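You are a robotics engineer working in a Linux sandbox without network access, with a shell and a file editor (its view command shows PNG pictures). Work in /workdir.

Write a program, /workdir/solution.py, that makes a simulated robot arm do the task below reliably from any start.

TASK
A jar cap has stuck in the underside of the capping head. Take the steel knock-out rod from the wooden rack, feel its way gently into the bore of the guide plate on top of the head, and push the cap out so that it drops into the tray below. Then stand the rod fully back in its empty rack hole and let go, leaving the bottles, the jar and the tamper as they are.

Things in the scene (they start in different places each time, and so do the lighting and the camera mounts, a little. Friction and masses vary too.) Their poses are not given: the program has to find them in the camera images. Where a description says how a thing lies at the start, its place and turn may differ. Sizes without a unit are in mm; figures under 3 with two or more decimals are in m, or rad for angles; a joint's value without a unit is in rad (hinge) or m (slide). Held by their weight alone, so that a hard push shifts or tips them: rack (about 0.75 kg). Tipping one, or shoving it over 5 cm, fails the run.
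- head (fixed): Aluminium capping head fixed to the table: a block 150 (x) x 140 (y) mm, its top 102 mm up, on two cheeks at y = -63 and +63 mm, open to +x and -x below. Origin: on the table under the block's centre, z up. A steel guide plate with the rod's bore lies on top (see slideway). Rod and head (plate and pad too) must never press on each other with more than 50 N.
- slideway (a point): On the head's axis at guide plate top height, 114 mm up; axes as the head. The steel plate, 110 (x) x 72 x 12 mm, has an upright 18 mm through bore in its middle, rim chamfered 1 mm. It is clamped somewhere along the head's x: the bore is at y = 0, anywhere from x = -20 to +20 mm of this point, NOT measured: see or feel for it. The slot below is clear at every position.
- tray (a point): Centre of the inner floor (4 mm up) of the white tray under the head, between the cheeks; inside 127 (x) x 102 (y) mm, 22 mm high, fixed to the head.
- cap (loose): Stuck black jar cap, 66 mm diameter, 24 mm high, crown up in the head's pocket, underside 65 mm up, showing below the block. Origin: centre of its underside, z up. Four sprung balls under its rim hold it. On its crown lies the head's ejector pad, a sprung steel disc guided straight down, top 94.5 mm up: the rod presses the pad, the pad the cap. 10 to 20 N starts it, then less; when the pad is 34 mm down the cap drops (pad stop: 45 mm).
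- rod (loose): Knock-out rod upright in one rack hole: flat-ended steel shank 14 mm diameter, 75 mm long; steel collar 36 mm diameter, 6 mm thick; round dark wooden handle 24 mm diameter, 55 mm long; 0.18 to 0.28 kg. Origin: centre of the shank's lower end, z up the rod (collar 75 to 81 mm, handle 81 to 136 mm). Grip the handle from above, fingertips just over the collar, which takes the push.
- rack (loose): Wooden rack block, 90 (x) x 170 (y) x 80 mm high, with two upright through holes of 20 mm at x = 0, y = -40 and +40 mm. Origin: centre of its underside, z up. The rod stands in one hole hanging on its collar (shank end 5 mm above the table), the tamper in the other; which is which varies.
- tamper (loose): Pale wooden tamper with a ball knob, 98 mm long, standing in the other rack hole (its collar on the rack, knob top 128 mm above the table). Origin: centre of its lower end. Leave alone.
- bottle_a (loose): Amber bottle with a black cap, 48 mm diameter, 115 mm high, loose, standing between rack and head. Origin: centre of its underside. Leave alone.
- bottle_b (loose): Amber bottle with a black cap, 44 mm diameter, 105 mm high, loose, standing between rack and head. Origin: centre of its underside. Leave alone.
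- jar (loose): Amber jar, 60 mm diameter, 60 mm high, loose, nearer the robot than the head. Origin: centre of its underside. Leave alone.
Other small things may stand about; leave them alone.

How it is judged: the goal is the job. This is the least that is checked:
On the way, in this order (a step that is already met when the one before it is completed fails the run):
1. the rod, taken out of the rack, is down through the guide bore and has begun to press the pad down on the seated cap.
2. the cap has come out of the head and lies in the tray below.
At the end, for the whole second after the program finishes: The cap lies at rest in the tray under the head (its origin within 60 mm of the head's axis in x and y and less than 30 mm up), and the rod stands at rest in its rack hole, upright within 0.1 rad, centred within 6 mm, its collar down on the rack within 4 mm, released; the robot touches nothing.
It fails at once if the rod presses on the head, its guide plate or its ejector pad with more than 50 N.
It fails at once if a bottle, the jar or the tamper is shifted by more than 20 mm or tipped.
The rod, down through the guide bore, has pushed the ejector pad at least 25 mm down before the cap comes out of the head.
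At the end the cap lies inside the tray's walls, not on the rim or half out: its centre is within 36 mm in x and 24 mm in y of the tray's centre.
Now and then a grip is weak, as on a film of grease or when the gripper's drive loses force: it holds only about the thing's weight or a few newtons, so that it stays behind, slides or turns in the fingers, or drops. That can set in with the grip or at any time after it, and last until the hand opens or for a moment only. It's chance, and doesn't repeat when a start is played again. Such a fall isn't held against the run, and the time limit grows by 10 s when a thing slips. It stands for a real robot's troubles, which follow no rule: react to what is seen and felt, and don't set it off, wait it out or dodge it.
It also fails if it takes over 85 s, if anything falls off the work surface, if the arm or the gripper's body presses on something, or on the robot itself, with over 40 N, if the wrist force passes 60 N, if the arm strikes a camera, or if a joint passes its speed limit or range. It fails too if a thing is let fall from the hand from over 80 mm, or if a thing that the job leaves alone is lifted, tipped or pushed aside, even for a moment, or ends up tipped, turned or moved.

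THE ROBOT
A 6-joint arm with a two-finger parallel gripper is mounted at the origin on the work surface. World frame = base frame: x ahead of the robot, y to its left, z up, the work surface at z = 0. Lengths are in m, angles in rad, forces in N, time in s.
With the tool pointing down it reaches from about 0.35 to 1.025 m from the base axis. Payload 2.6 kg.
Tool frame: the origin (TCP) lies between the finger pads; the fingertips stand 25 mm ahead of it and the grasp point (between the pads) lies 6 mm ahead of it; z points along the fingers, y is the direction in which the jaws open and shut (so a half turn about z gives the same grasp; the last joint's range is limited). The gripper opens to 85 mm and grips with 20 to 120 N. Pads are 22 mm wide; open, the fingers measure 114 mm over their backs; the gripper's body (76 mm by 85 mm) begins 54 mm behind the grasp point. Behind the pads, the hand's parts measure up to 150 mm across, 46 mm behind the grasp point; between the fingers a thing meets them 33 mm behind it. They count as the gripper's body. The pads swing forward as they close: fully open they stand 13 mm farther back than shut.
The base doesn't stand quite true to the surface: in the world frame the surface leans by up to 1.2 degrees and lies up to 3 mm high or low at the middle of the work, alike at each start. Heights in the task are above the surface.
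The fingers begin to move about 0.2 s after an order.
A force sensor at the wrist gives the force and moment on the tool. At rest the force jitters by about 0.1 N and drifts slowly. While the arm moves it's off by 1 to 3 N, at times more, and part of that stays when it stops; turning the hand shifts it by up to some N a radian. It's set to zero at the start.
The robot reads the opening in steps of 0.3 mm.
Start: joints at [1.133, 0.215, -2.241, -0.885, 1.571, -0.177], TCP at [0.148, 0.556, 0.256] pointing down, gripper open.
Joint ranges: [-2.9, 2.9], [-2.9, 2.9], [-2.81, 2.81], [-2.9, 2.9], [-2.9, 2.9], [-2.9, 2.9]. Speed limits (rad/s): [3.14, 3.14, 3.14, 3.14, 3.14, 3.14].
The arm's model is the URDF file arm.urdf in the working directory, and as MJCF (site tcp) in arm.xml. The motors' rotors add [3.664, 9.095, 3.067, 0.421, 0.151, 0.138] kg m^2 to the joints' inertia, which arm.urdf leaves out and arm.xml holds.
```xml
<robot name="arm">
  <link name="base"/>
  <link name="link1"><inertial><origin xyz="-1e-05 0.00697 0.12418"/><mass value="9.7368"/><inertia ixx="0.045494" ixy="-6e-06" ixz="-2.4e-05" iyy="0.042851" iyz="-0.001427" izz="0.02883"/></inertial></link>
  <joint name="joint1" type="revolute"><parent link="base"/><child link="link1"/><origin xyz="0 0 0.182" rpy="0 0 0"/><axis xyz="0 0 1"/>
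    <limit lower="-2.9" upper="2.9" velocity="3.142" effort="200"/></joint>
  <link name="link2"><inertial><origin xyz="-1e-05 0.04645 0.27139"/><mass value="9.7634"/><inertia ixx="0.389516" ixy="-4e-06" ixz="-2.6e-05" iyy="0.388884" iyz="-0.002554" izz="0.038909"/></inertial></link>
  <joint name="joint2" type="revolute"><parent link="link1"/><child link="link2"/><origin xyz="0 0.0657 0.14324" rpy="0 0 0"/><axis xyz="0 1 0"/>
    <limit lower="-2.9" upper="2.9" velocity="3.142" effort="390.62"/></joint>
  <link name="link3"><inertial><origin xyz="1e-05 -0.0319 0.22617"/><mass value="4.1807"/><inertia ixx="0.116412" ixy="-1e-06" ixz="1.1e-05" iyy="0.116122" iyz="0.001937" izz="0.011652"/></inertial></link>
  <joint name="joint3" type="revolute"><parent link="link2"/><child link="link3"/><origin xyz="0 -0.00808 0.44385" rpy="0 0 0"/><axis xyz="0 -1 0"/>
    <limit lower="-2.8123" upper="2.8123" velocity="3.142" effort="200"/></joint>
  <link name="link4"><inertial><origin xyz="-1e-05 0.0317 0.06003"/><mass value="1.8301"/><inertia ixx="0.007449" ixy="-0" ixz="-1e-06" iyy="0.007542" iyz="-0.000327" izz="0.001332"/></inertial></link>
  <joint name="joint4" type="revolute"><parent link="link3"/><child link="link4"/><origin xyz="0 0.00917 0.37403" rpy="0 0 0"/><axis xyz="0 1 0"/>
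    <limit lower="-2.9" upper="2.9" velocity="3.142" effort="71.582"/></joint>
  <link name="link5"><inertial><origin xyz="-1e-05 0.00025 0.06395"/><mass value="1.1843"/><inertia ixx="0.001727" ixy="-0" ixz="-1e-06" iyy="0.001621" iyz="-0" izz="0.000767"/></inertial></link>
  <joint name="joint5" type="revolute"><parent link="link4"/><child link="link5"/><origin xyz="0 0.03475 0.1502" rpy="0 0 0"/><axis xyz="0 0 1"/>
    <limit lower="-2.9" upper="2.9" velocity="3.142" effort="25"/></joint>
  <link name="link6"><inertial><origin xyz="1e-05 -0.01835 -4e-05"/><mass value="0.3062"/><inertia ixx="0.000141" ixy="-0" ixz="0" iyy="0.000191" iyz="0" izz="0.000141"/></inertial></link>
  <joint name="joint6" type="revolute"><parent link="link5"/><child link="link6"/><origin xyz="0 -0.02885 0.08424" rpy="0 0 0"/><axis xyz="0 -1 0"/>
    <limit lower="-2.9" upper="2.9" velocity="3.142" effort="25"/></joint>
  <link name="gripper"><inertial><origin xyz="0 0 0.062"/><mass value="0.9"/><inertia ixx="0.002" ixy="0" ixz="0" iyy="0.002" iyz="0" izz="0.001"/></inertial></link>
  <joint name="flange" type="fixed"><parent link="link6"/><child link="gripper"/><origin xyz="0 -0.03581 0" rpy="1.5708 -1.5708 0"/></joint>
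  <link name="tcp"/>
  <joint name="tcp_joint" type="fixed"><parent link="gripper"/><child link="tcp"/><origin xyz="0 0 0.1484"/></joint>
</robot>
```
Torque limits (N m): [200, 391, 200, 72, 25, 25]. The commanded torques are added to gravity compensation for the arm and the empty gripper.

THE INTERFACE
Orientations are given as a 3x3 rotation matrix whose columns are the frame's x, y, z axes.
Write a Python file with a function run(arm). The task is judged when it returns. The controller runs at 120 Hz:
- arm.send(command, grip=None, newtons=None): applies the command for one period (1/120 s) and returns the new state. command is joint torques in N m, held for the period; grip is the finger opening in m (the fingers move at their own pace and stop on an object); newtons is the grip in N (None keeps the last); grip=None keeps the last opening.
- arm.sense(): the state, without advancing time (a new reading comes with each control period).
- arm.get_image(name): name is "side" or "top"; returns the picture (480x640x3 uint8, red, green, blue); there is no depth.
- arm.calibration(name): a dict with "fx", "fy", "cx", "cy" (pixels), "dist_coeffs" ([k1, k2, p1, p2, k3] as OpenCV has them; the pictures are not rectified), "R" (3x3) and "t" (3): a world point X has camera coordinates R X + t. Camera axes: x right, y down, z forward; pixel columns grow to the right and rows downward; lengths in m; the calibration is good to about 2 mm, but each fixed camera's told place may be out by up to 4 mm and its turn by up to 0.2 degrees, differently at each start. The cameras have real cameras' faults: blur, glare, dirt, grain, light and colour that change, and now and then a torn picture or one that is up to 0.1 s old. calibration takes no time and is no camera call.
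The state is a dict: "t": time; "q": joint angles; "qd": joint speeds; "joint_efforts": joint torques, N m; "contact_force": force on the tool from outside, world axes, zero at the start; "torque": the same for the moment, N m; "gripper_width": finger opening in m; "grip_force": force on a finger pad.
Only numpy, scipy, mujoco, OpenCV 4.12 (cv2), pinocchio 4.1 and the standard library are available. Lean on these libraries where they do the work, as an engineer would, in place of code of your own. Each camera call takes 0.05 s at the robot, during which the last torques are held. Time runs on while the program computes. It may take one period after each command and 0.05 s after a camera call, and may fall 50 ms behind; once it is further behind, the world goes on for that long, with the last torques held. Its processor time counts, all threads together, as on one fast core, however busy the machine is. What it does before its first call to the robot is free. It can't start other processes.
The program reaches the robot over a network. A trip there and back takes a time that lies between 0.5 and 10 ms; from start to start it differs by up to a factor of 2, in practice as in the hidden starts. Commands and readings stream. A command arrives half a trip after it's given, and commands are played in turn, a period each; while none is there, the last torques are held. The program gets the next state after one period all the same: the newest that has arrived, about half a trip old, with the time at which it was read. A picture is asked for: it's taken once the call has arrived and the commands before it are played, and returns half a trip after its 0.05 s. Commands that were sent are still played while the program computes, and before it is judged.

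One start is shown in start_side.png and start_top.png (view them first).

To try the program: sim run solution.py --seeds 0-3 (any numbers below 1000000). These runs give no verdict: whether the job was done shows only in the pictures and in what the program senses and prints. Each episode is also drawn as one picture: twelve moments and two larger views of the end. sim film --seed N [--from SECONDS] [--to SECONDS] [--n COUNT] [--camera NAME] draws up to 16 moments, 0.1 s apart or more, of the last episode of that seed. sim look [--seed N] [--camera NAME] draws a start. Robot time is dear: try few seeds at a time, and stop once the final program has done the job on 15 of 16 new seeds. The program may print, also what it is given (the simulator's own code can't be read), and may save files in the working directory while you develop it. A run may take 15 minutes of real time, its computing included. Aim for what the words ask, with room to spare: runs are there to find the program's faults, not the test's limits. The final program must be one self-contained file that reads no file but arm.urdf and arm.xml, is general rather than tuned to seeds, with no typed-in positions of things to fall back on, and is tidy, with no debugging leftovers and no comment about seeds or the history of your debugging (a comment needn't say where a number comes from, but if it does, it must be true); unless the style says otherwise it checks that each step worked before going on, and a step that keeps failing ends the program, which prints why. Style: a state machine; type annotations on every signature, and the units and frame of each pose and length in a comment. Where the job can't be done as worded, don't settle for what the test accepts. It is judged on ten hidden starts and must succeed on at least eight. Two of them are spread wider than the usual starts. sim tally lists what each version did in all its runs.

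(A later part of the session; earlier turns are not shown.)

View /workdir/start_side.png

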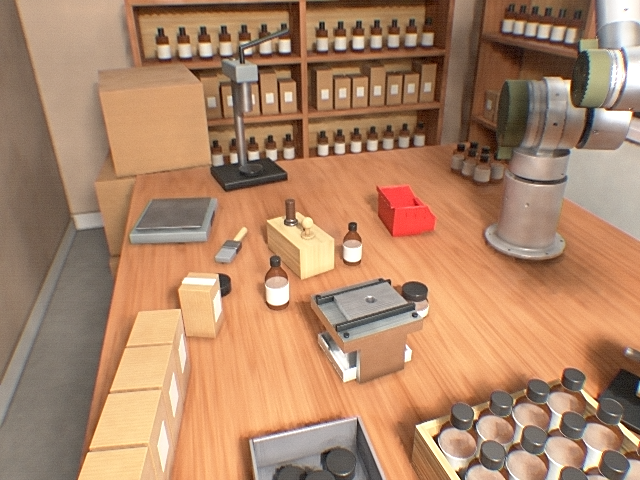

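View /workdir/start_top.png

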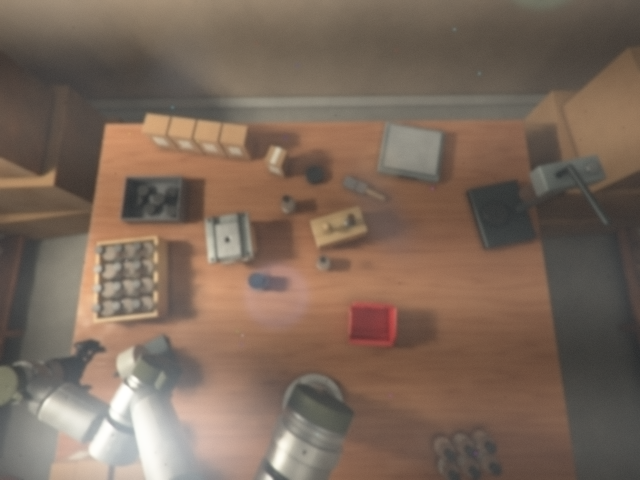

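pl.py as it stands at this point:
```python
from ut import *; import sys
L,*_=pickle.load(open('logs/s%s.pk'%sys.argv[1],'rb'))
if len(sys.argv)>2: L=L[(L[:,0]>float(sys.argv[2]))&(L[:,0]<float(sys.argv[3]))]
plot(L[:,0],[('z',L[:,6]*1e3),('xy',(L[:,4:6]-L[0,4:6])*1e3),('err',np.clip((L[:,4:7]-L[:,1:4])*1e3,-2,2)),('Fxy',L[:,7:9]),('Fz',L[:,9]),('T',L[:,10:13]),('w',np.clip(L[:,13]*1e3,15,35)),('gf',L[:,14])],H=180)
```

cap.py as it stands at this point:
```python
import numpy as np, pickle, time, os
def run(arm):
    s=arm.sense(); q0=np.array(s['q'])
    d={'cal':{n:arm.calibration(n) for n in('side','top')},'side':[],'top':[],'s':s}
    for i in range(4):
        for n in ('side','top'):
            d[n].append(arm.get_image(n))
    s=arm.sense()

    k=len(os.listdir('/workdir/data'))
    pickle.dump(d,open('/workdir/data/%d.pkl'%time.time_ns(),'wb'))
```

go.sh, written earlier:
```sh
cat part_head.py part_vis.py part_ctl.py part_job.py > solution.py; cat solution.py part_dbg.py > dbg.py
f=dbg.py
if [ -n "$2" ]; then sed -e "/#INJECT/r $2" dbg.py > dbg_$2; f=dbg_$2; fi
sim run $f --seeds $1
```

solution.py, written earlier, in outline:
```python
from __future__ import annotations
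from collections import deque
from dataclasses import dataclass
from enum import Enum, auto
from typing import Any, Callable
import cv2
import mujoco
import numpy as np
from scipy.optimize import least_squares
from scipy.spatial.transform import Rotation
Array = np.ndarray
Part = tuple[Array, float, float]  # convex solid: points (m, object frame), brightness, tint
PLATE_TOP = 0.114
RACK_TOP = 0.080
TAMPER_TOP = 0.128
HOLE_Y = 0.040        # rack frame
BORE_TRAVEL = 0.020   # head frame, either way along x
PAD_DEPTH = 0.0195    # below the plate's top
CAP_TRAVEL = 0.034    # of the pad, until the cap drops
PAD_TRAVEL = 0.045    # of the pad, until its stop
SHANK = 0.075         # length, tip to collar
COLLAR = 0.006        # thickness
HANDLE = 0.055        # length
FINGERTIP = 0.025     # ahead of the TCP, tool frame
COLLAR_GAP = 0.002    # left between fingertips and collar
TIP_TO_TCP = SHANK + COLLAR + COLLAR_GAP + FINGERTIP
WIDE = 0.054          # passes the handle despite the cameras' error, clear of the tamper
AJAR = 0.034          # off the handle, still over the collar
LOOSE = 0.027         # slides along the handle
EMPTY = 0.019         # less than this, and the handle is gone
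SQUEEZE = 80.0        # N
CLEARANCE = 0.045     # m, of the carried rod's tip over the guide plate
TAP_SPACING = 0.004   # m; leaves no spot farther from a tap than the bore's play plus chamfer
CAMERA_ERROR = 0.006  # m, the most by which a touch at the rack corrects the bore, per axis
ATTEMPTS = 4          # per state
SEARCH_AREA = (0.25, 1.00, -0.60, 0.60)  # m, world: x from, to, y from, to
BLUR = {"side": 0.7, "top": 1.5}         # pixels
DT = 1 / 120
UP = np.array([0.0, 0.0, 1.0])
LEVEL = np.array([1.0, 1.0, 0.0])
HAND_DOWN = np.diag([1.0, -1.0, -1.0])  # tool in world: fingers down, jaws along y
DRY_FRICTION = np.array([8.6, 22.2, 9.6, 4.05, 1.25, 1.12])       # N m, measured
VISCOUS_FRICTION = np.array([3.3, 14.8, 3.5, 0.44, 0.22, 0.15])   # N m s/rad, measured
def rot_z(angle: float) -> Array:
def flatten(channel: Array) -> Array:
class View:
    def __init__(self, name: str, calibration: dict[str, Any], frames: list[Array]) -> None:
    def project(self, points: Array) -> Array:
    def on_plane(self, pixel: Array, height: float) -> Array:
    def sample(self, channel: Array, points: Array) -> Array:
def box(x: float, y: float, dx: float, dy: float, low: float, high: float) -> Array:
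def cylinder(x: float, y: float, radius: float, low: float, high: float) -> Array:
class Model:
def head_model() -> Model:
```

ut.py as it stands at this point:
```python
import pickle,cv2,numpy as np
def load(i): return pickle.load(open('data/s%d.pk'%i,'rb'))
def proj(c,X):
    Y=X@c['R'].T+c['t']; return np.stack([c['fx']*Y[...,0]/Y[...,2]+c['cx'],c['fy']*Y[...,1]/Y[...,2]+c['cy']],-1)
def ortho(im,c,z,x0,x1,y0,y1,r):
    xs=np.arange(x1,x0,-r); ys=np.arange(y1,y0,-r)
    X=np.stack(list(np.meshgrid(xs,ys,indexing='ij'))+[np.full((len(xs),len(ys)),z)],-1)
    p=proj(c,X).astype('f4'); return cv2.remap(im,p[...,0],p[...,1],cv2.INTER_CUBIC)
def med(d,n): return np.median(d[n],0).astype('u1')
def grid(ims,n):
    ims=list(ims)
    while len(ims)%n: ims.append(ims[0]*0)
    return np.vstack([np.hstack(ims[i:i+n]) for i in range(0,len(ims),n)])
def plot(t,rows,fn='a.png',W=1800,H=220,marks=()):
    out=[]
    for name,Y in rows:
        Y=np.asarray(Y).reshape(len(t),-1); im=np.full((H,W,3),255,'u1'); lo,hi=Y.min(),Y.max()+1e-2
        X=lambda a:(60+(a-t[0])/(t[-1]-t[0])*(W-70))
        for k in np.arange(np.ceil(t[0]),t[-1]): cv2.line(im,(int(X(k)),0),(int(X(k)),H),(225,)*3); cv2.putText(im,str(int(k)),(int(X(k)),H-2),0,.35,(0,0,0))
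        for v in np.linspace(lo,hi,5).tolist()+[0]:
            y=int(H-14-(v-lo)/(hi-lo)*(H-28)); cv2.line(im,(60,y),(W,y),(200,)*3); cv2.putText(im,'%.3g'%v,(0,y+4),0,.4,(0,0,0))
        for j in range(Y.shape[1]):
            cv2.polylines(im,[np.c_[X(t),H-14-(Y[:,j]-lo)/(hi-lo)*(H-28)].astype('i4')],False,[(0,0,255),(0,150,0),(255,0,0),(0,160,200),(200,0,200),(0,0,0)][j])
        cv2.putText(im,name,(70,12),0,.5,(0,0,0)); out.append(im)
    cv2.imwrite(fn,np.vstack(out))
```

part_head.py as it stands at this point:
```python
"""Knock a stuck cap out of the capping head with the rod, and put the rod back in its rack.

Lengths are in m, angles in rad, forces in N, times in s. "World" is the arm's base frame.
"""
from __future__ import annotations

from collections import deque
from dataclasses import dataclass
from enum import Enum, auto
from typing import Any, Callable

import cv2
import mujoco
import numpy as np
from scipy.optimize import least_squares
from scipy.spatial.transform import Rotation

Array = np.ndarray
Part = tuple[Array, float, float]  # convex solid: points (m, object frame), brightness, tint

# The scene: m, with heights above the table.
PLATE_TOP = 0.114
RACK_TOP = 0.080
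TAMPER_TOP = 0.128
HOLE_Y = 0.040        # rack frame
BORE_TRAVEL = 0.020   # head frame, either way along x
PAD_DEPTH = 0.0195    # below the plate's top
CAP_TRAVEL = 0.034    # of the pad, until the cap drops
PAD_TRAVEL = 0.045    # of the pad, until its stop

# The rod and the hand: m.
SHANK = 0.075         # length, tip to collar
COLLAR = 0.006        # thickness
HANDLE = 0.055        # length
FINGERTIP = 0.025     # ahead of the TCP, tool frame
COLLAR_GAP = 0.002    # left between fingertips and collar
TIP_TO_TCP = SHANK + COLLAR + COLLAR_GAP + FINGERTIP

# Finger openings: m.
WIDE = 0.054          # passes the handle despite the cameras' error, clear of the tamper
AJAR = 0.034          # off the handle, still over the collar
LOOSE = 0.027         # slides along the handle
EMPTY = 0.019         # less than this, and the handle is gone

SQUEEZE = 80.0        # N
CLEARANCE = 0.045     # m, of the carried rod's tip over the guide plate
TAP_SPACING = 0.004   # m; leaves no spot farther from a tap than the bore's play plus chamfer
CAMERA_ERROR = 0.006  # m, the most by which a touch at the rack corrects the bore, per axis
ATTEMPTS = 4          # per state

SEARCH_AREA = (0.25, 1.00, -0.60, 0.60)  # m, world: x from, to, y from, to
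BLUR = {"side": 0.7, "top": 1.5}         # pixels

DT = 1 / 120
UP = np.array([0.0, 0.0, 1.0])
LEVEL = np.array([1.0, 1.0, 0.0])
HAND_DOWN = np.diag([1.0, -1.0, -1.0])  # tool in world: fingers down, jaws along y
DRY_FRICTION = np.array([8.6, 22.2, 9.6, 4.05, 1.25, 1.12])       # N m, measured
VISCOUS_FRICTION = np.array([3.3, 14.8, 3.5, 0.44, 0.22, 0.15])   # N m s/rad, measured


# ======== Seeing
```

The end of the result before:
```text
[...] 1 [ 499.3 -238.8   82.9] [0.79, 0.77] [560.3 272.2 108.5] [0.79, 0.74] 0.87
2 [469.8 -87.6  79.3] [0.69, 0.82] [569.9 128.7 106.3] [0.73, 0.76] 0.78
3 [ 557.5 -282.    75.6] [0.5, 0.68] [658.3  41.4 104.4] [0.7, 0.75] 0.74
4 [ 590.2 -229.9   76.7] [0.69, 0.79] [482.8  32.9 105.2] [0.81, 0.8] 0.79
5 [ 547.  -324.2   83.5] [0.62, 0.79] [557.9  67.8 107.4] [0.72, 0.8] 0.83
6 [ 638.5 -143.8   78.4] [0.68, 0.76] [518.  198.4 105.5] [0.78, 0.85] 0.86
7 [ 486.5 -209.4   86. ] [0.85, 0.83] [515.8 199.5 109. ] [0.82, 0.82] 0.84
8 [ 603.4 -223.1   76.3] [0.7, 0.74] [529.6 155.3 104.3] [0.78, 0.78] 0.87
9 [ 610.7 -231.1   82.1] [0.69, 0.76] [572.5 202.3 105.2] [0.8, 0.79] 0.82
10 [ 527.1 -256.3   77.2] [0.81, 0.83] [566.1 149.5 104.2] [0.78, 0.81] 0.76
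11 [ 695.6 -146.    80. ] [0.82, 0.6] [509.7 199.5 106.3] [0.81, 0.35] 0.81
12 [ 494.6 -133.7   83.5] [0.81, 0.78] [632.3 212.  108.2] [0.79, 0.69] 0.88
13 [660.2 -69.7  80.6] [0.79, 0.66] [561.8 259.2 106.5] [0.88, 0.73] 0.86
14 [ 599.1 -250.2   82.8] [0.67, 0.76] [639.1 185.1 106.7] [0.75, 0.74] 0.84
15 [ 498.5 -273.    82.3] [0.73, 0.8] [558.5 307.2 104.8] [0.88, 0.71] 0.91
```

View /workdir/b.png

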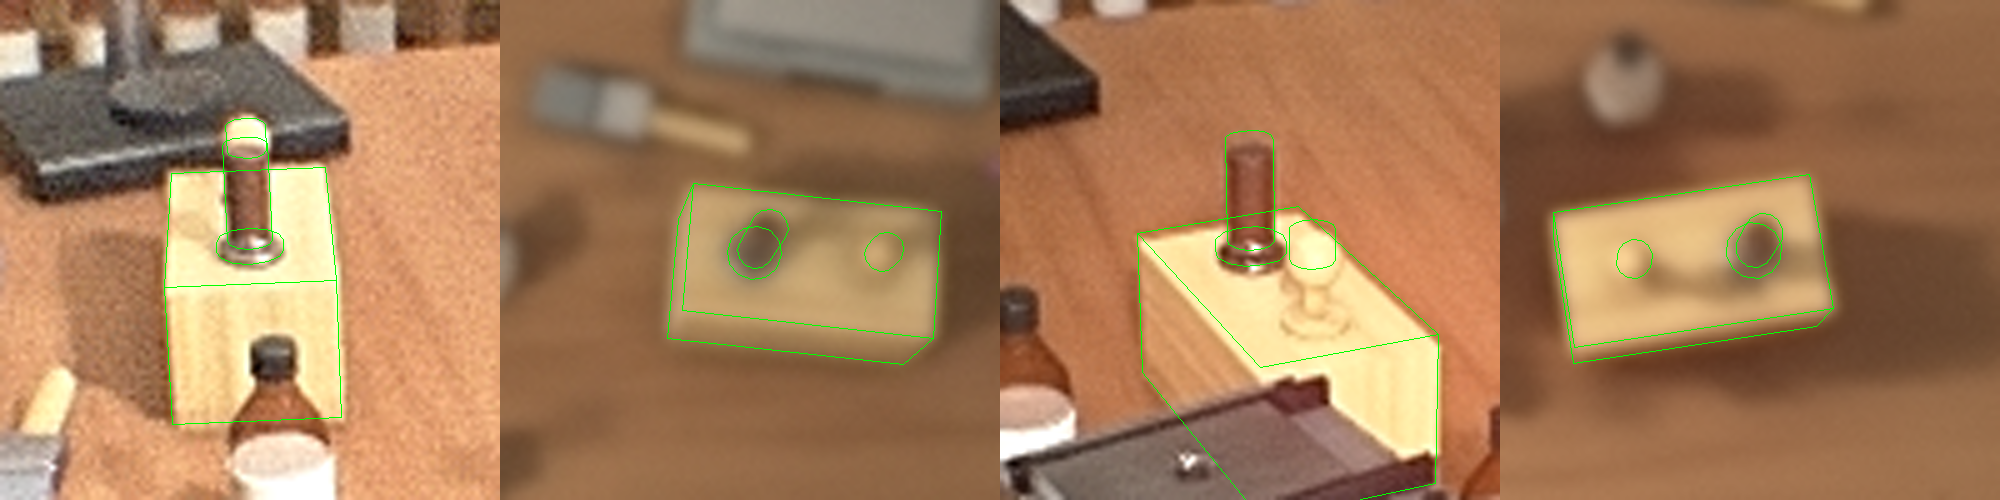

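```bash
cd /workdir; sed -i 's/CAMERA_ERROR = 0.006/CAMERA_ERROR = 0.008/' part_head.py; bash go.sh 100 | tee o.txt; bash go.sh 103; python pl.py $(grep -o 'log [0-9]*' o.txt | cut -d' ' -f2) 5 45; sed -i 's/range(4)/range(3)/' cap.py; sim run cap.py --seeds 200-229 | tail -1; python - <<'E'
from ut import *; from solution import *; import glob,os
np.set_printoptions(precision=1,suppress=True); o=[]
for i,f in enumerate(sorted(glob.glob('data/*.pkl')),16): os.rename(f,'data/s%d.pk'%i)
for i in range(16,46):
    d=load(i); V=[View(n,d['cal'][n],d[n][:3]) for n in('side','top')]
    r=locate(V,rack_model()); h=locate(V,head_model()); b,q=locate_bore(V,h)
    print(i,r.point*1e3,np.round(r.scores,2).tolist(),b*1e3,np.round(h.scores,2).tolist(),round(q,2))
    ims=[]
    for m,s,vi in((rack_model(),r,0),(rack_model(),r,1),(head_model(),h,0)):
        v=V[vi];p=s.pixels[vi];k=2;w=80;c=np.round(p).astype(int)-w//2
        im=cv2.resize(med(d,v.name)[c[1]:c[1]+w,c[0]:c[0]+w,::-1],None,fx=2.5,fy=2.5,interpolation=cv2.INTER_CUBIC); sh=p-v.project(s.point)
        for pts in ([m.solid[1][0],m.solid[3][0]] if s is r else [cylinder(*(rot_z(-s.yaw)@(b-s.point))[:2],.015,.114,.114)]):
            q=(v.project(s.point-[0,0,m.height]+pts@rot_z(s.yaw).T)+sh-c+.5)*2.5-.5
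            cv2.polylines(im,[cv2.convexHull(np.round(q).astype('i4'))],True,(0,255,0))
        o.append(im)
cv2.imwrite('b.png',grid(o,9))
E
```

View /workdir/a.png

View /workdir/b.png

```text
seed 100: ran (44.25 s, 0.53 s of it while the program computed)
  peaks (forces smoothed over 0.04 s; joint_speed as a share of its limit): {'wrist_N': 11.0, 'joint_speed': 0.48}
  printed:
    Done: the cap is pushed out and the rod is back in the rack.
    survey 3.1 d-55.2; reach 5.3 d62.6; grip 13.4 d69.9; withdraw 15.4 d-72.1; carry 17.0 d-49.2; tap_around 25.8 d2.6; insert 25.8 d2.6; push 30.9 d63.2; withdraw 32.5 d-48.6; carry 34.2 d-72.6; insert 37.4 d7.8; seat 39.6 d75.0; release 42.8 d-26.5
    weak at [] log 8305990
seed 100 drawn, picture: /workdir/pics/film_53_100.png
1 run
seed 103: ran (38.91 s, 0.47 s of it while the program computed)
  peaks (forces smoothed over 0.04 s; joint_speed as a share of its limit): {'wrist_N': 12.89, 'joint_speed': 0.48}
  printed:
    Done: the cap is pushed out and the rod is back in the rack.
    survey 2.9 d-54.9; reach 5.1 d62.6; grip 13.2 d69.4; withdraw 15.3 d-72.1; carry 16.5 d-49.3; tap_around 20.8 d-1.4; insert 20.8 d-1.4; push 25.9 d58.8; withdraw 27.5 d-48.9; carry 28.8 d-72.3; insert 32.0 d7.8; seat 34.2 d74.8; release 37.4 d-26.7
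    weak at [] log 3953126
seed 103 drawn, picture: /workdir/pics/film_54_103.png
1 run
30 run
16 [ 428.8 -356.2   79.4] [0.77, 0.82] [546.8 176.4 104.9] [0.7, 0.75] 0.78
17 [617.3 -90.3  78.2] [0.85, 0.76] [497.  104.8 106.7] [0.73, 0.83] 0.82
18 [671.9 -67.   81.3] [0.81, 0.73] [637.7 187.7 108.6] [0.67, 0.75] 0.77
19 [ 506.4 -320.7   77.1] [0.78, 0.77] [505.6 176.  100.7] [0.77, 0.77] 0.82
20 [ 541.  -154.    76.2] [0.87, 0.82] [603.5 178.8 105.2] [0.76, 0.73] 0.82
21 [ 669.9 -241.    83.5] [0.62, 0.77] [616.4 202.6 107.9] [0.81, 0.83] 0.84
22 [ 500.6 -354.9   80.2] [0.61, 0.79] [704.1  77.8 105.3] [0.78, 0.78] 0.79
23 [ 532.7 -286.9   77.2] [0.64, 0.8] [620.2 218.9 104. ] [0.7, 0.79] 0.88
24 [ 521.9 -378.3   82.6] [0.61, 0.86] [473.5 177.6 106.5] [0.74, 0.81] 0.81
25 [ 513.3 -287.3   86. ] [0.56, 0.76] [571.4 248.3 106.4] [0.83, 0.76] 0.93
26 [ 453.3 -212.8   80.5] [0.73, 0.85] [649.  258.6 103.4] [0.76, 0.77] 0.82
27 [ 483.3 -183.4   80.3] [0.88, 0.79] [641.5 148.6 105.4] [0.68, 0.75] 0.83
28 [ 573.8 -354.1   85.4] [0.61, 0.74] [452.7 240.3 109.9] [0.76, 0.78] 0.81
29 [ 559.9 -113.9   75.6] [0.8, 0.77] [640.6 212.  102.7] [0.67, 0.73] 0.84
30 [ 629.3 -177.6   76.9] [0.76, 0.74] [436.8 253.5 103.9] [0.73, 0.78] 0.79
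31 [ 631.9 -121.9   77.5] [0.82, 0.66] [550.   48.5 106.1] [0.69, 0.76] 0.83
32 [ 527.4 -305.2   83.5] [0.7, 0.77] [677.4 235.9 107.8] [0.75, 0.75] 0.77
33 [ 585.  -216.6   85.3] [0.69, 0.73] [534.4 129.7 111.6] [0.61, 0.78] 0.86
34 [ 520.2 -207.6   80.6] [0.77, 0.83] [595.2 115.  107.9] [0.67, 0.82] 0.8
35 [ 475.6 -176.6   82.6] [0.85, 0.81] [670.  208.4 105. ] [0.76, 0.8] 0.9
36 [ 601.9 -238.7   81.1] [0.6, 0.71] [466.7  24.1 108.6] [0.75, 0.78] 0.82
37 [ 531.6 -237.4   82.9] [0.79, 0.79] [510.1 148.2 110. ] [0.73, 0.78] 0.8
38 [ 474.  -203.7   81.9] [0.87, 0.83] [661.6 209.9 103.2] [0.73, 0.8] 0.8
39 [ 656.5 -271.9   82.8] [0.46, 0.62] [495.8  86.6 107.8] [0.8, 0.82] 0.77
40 [ 498.6 -257.3   83.2] [0.83, 0.79] [458.6  38.3 110.5] [0.69, 0.81] 0.84
41 [ 610.9 -200.5   79.7] [0.67, 0.65] [655.  191.5 105.3] [0.74, 0.73] 0.62
42 [ 451.6 -280.2   78.8] [0.8, 0.73] [516.3  28.3 107.2] [0.83, 0.81] 0.83
43 [ 608.7 -154.4   83.1] [0.72, 0.79] [543.9 105.5 109.8] [0.82, 0.83] 0.85
44 [543.9 -61.5  80.5] [0.64, 0.74] [597.1 246.3 106.5] [0.83, 0.78] 0.94
45 [ 431.1 -183.4   82. ] [0.9, 0.8] [481.8 130.2 108.3] [0.86, 0.79] 0.81
```

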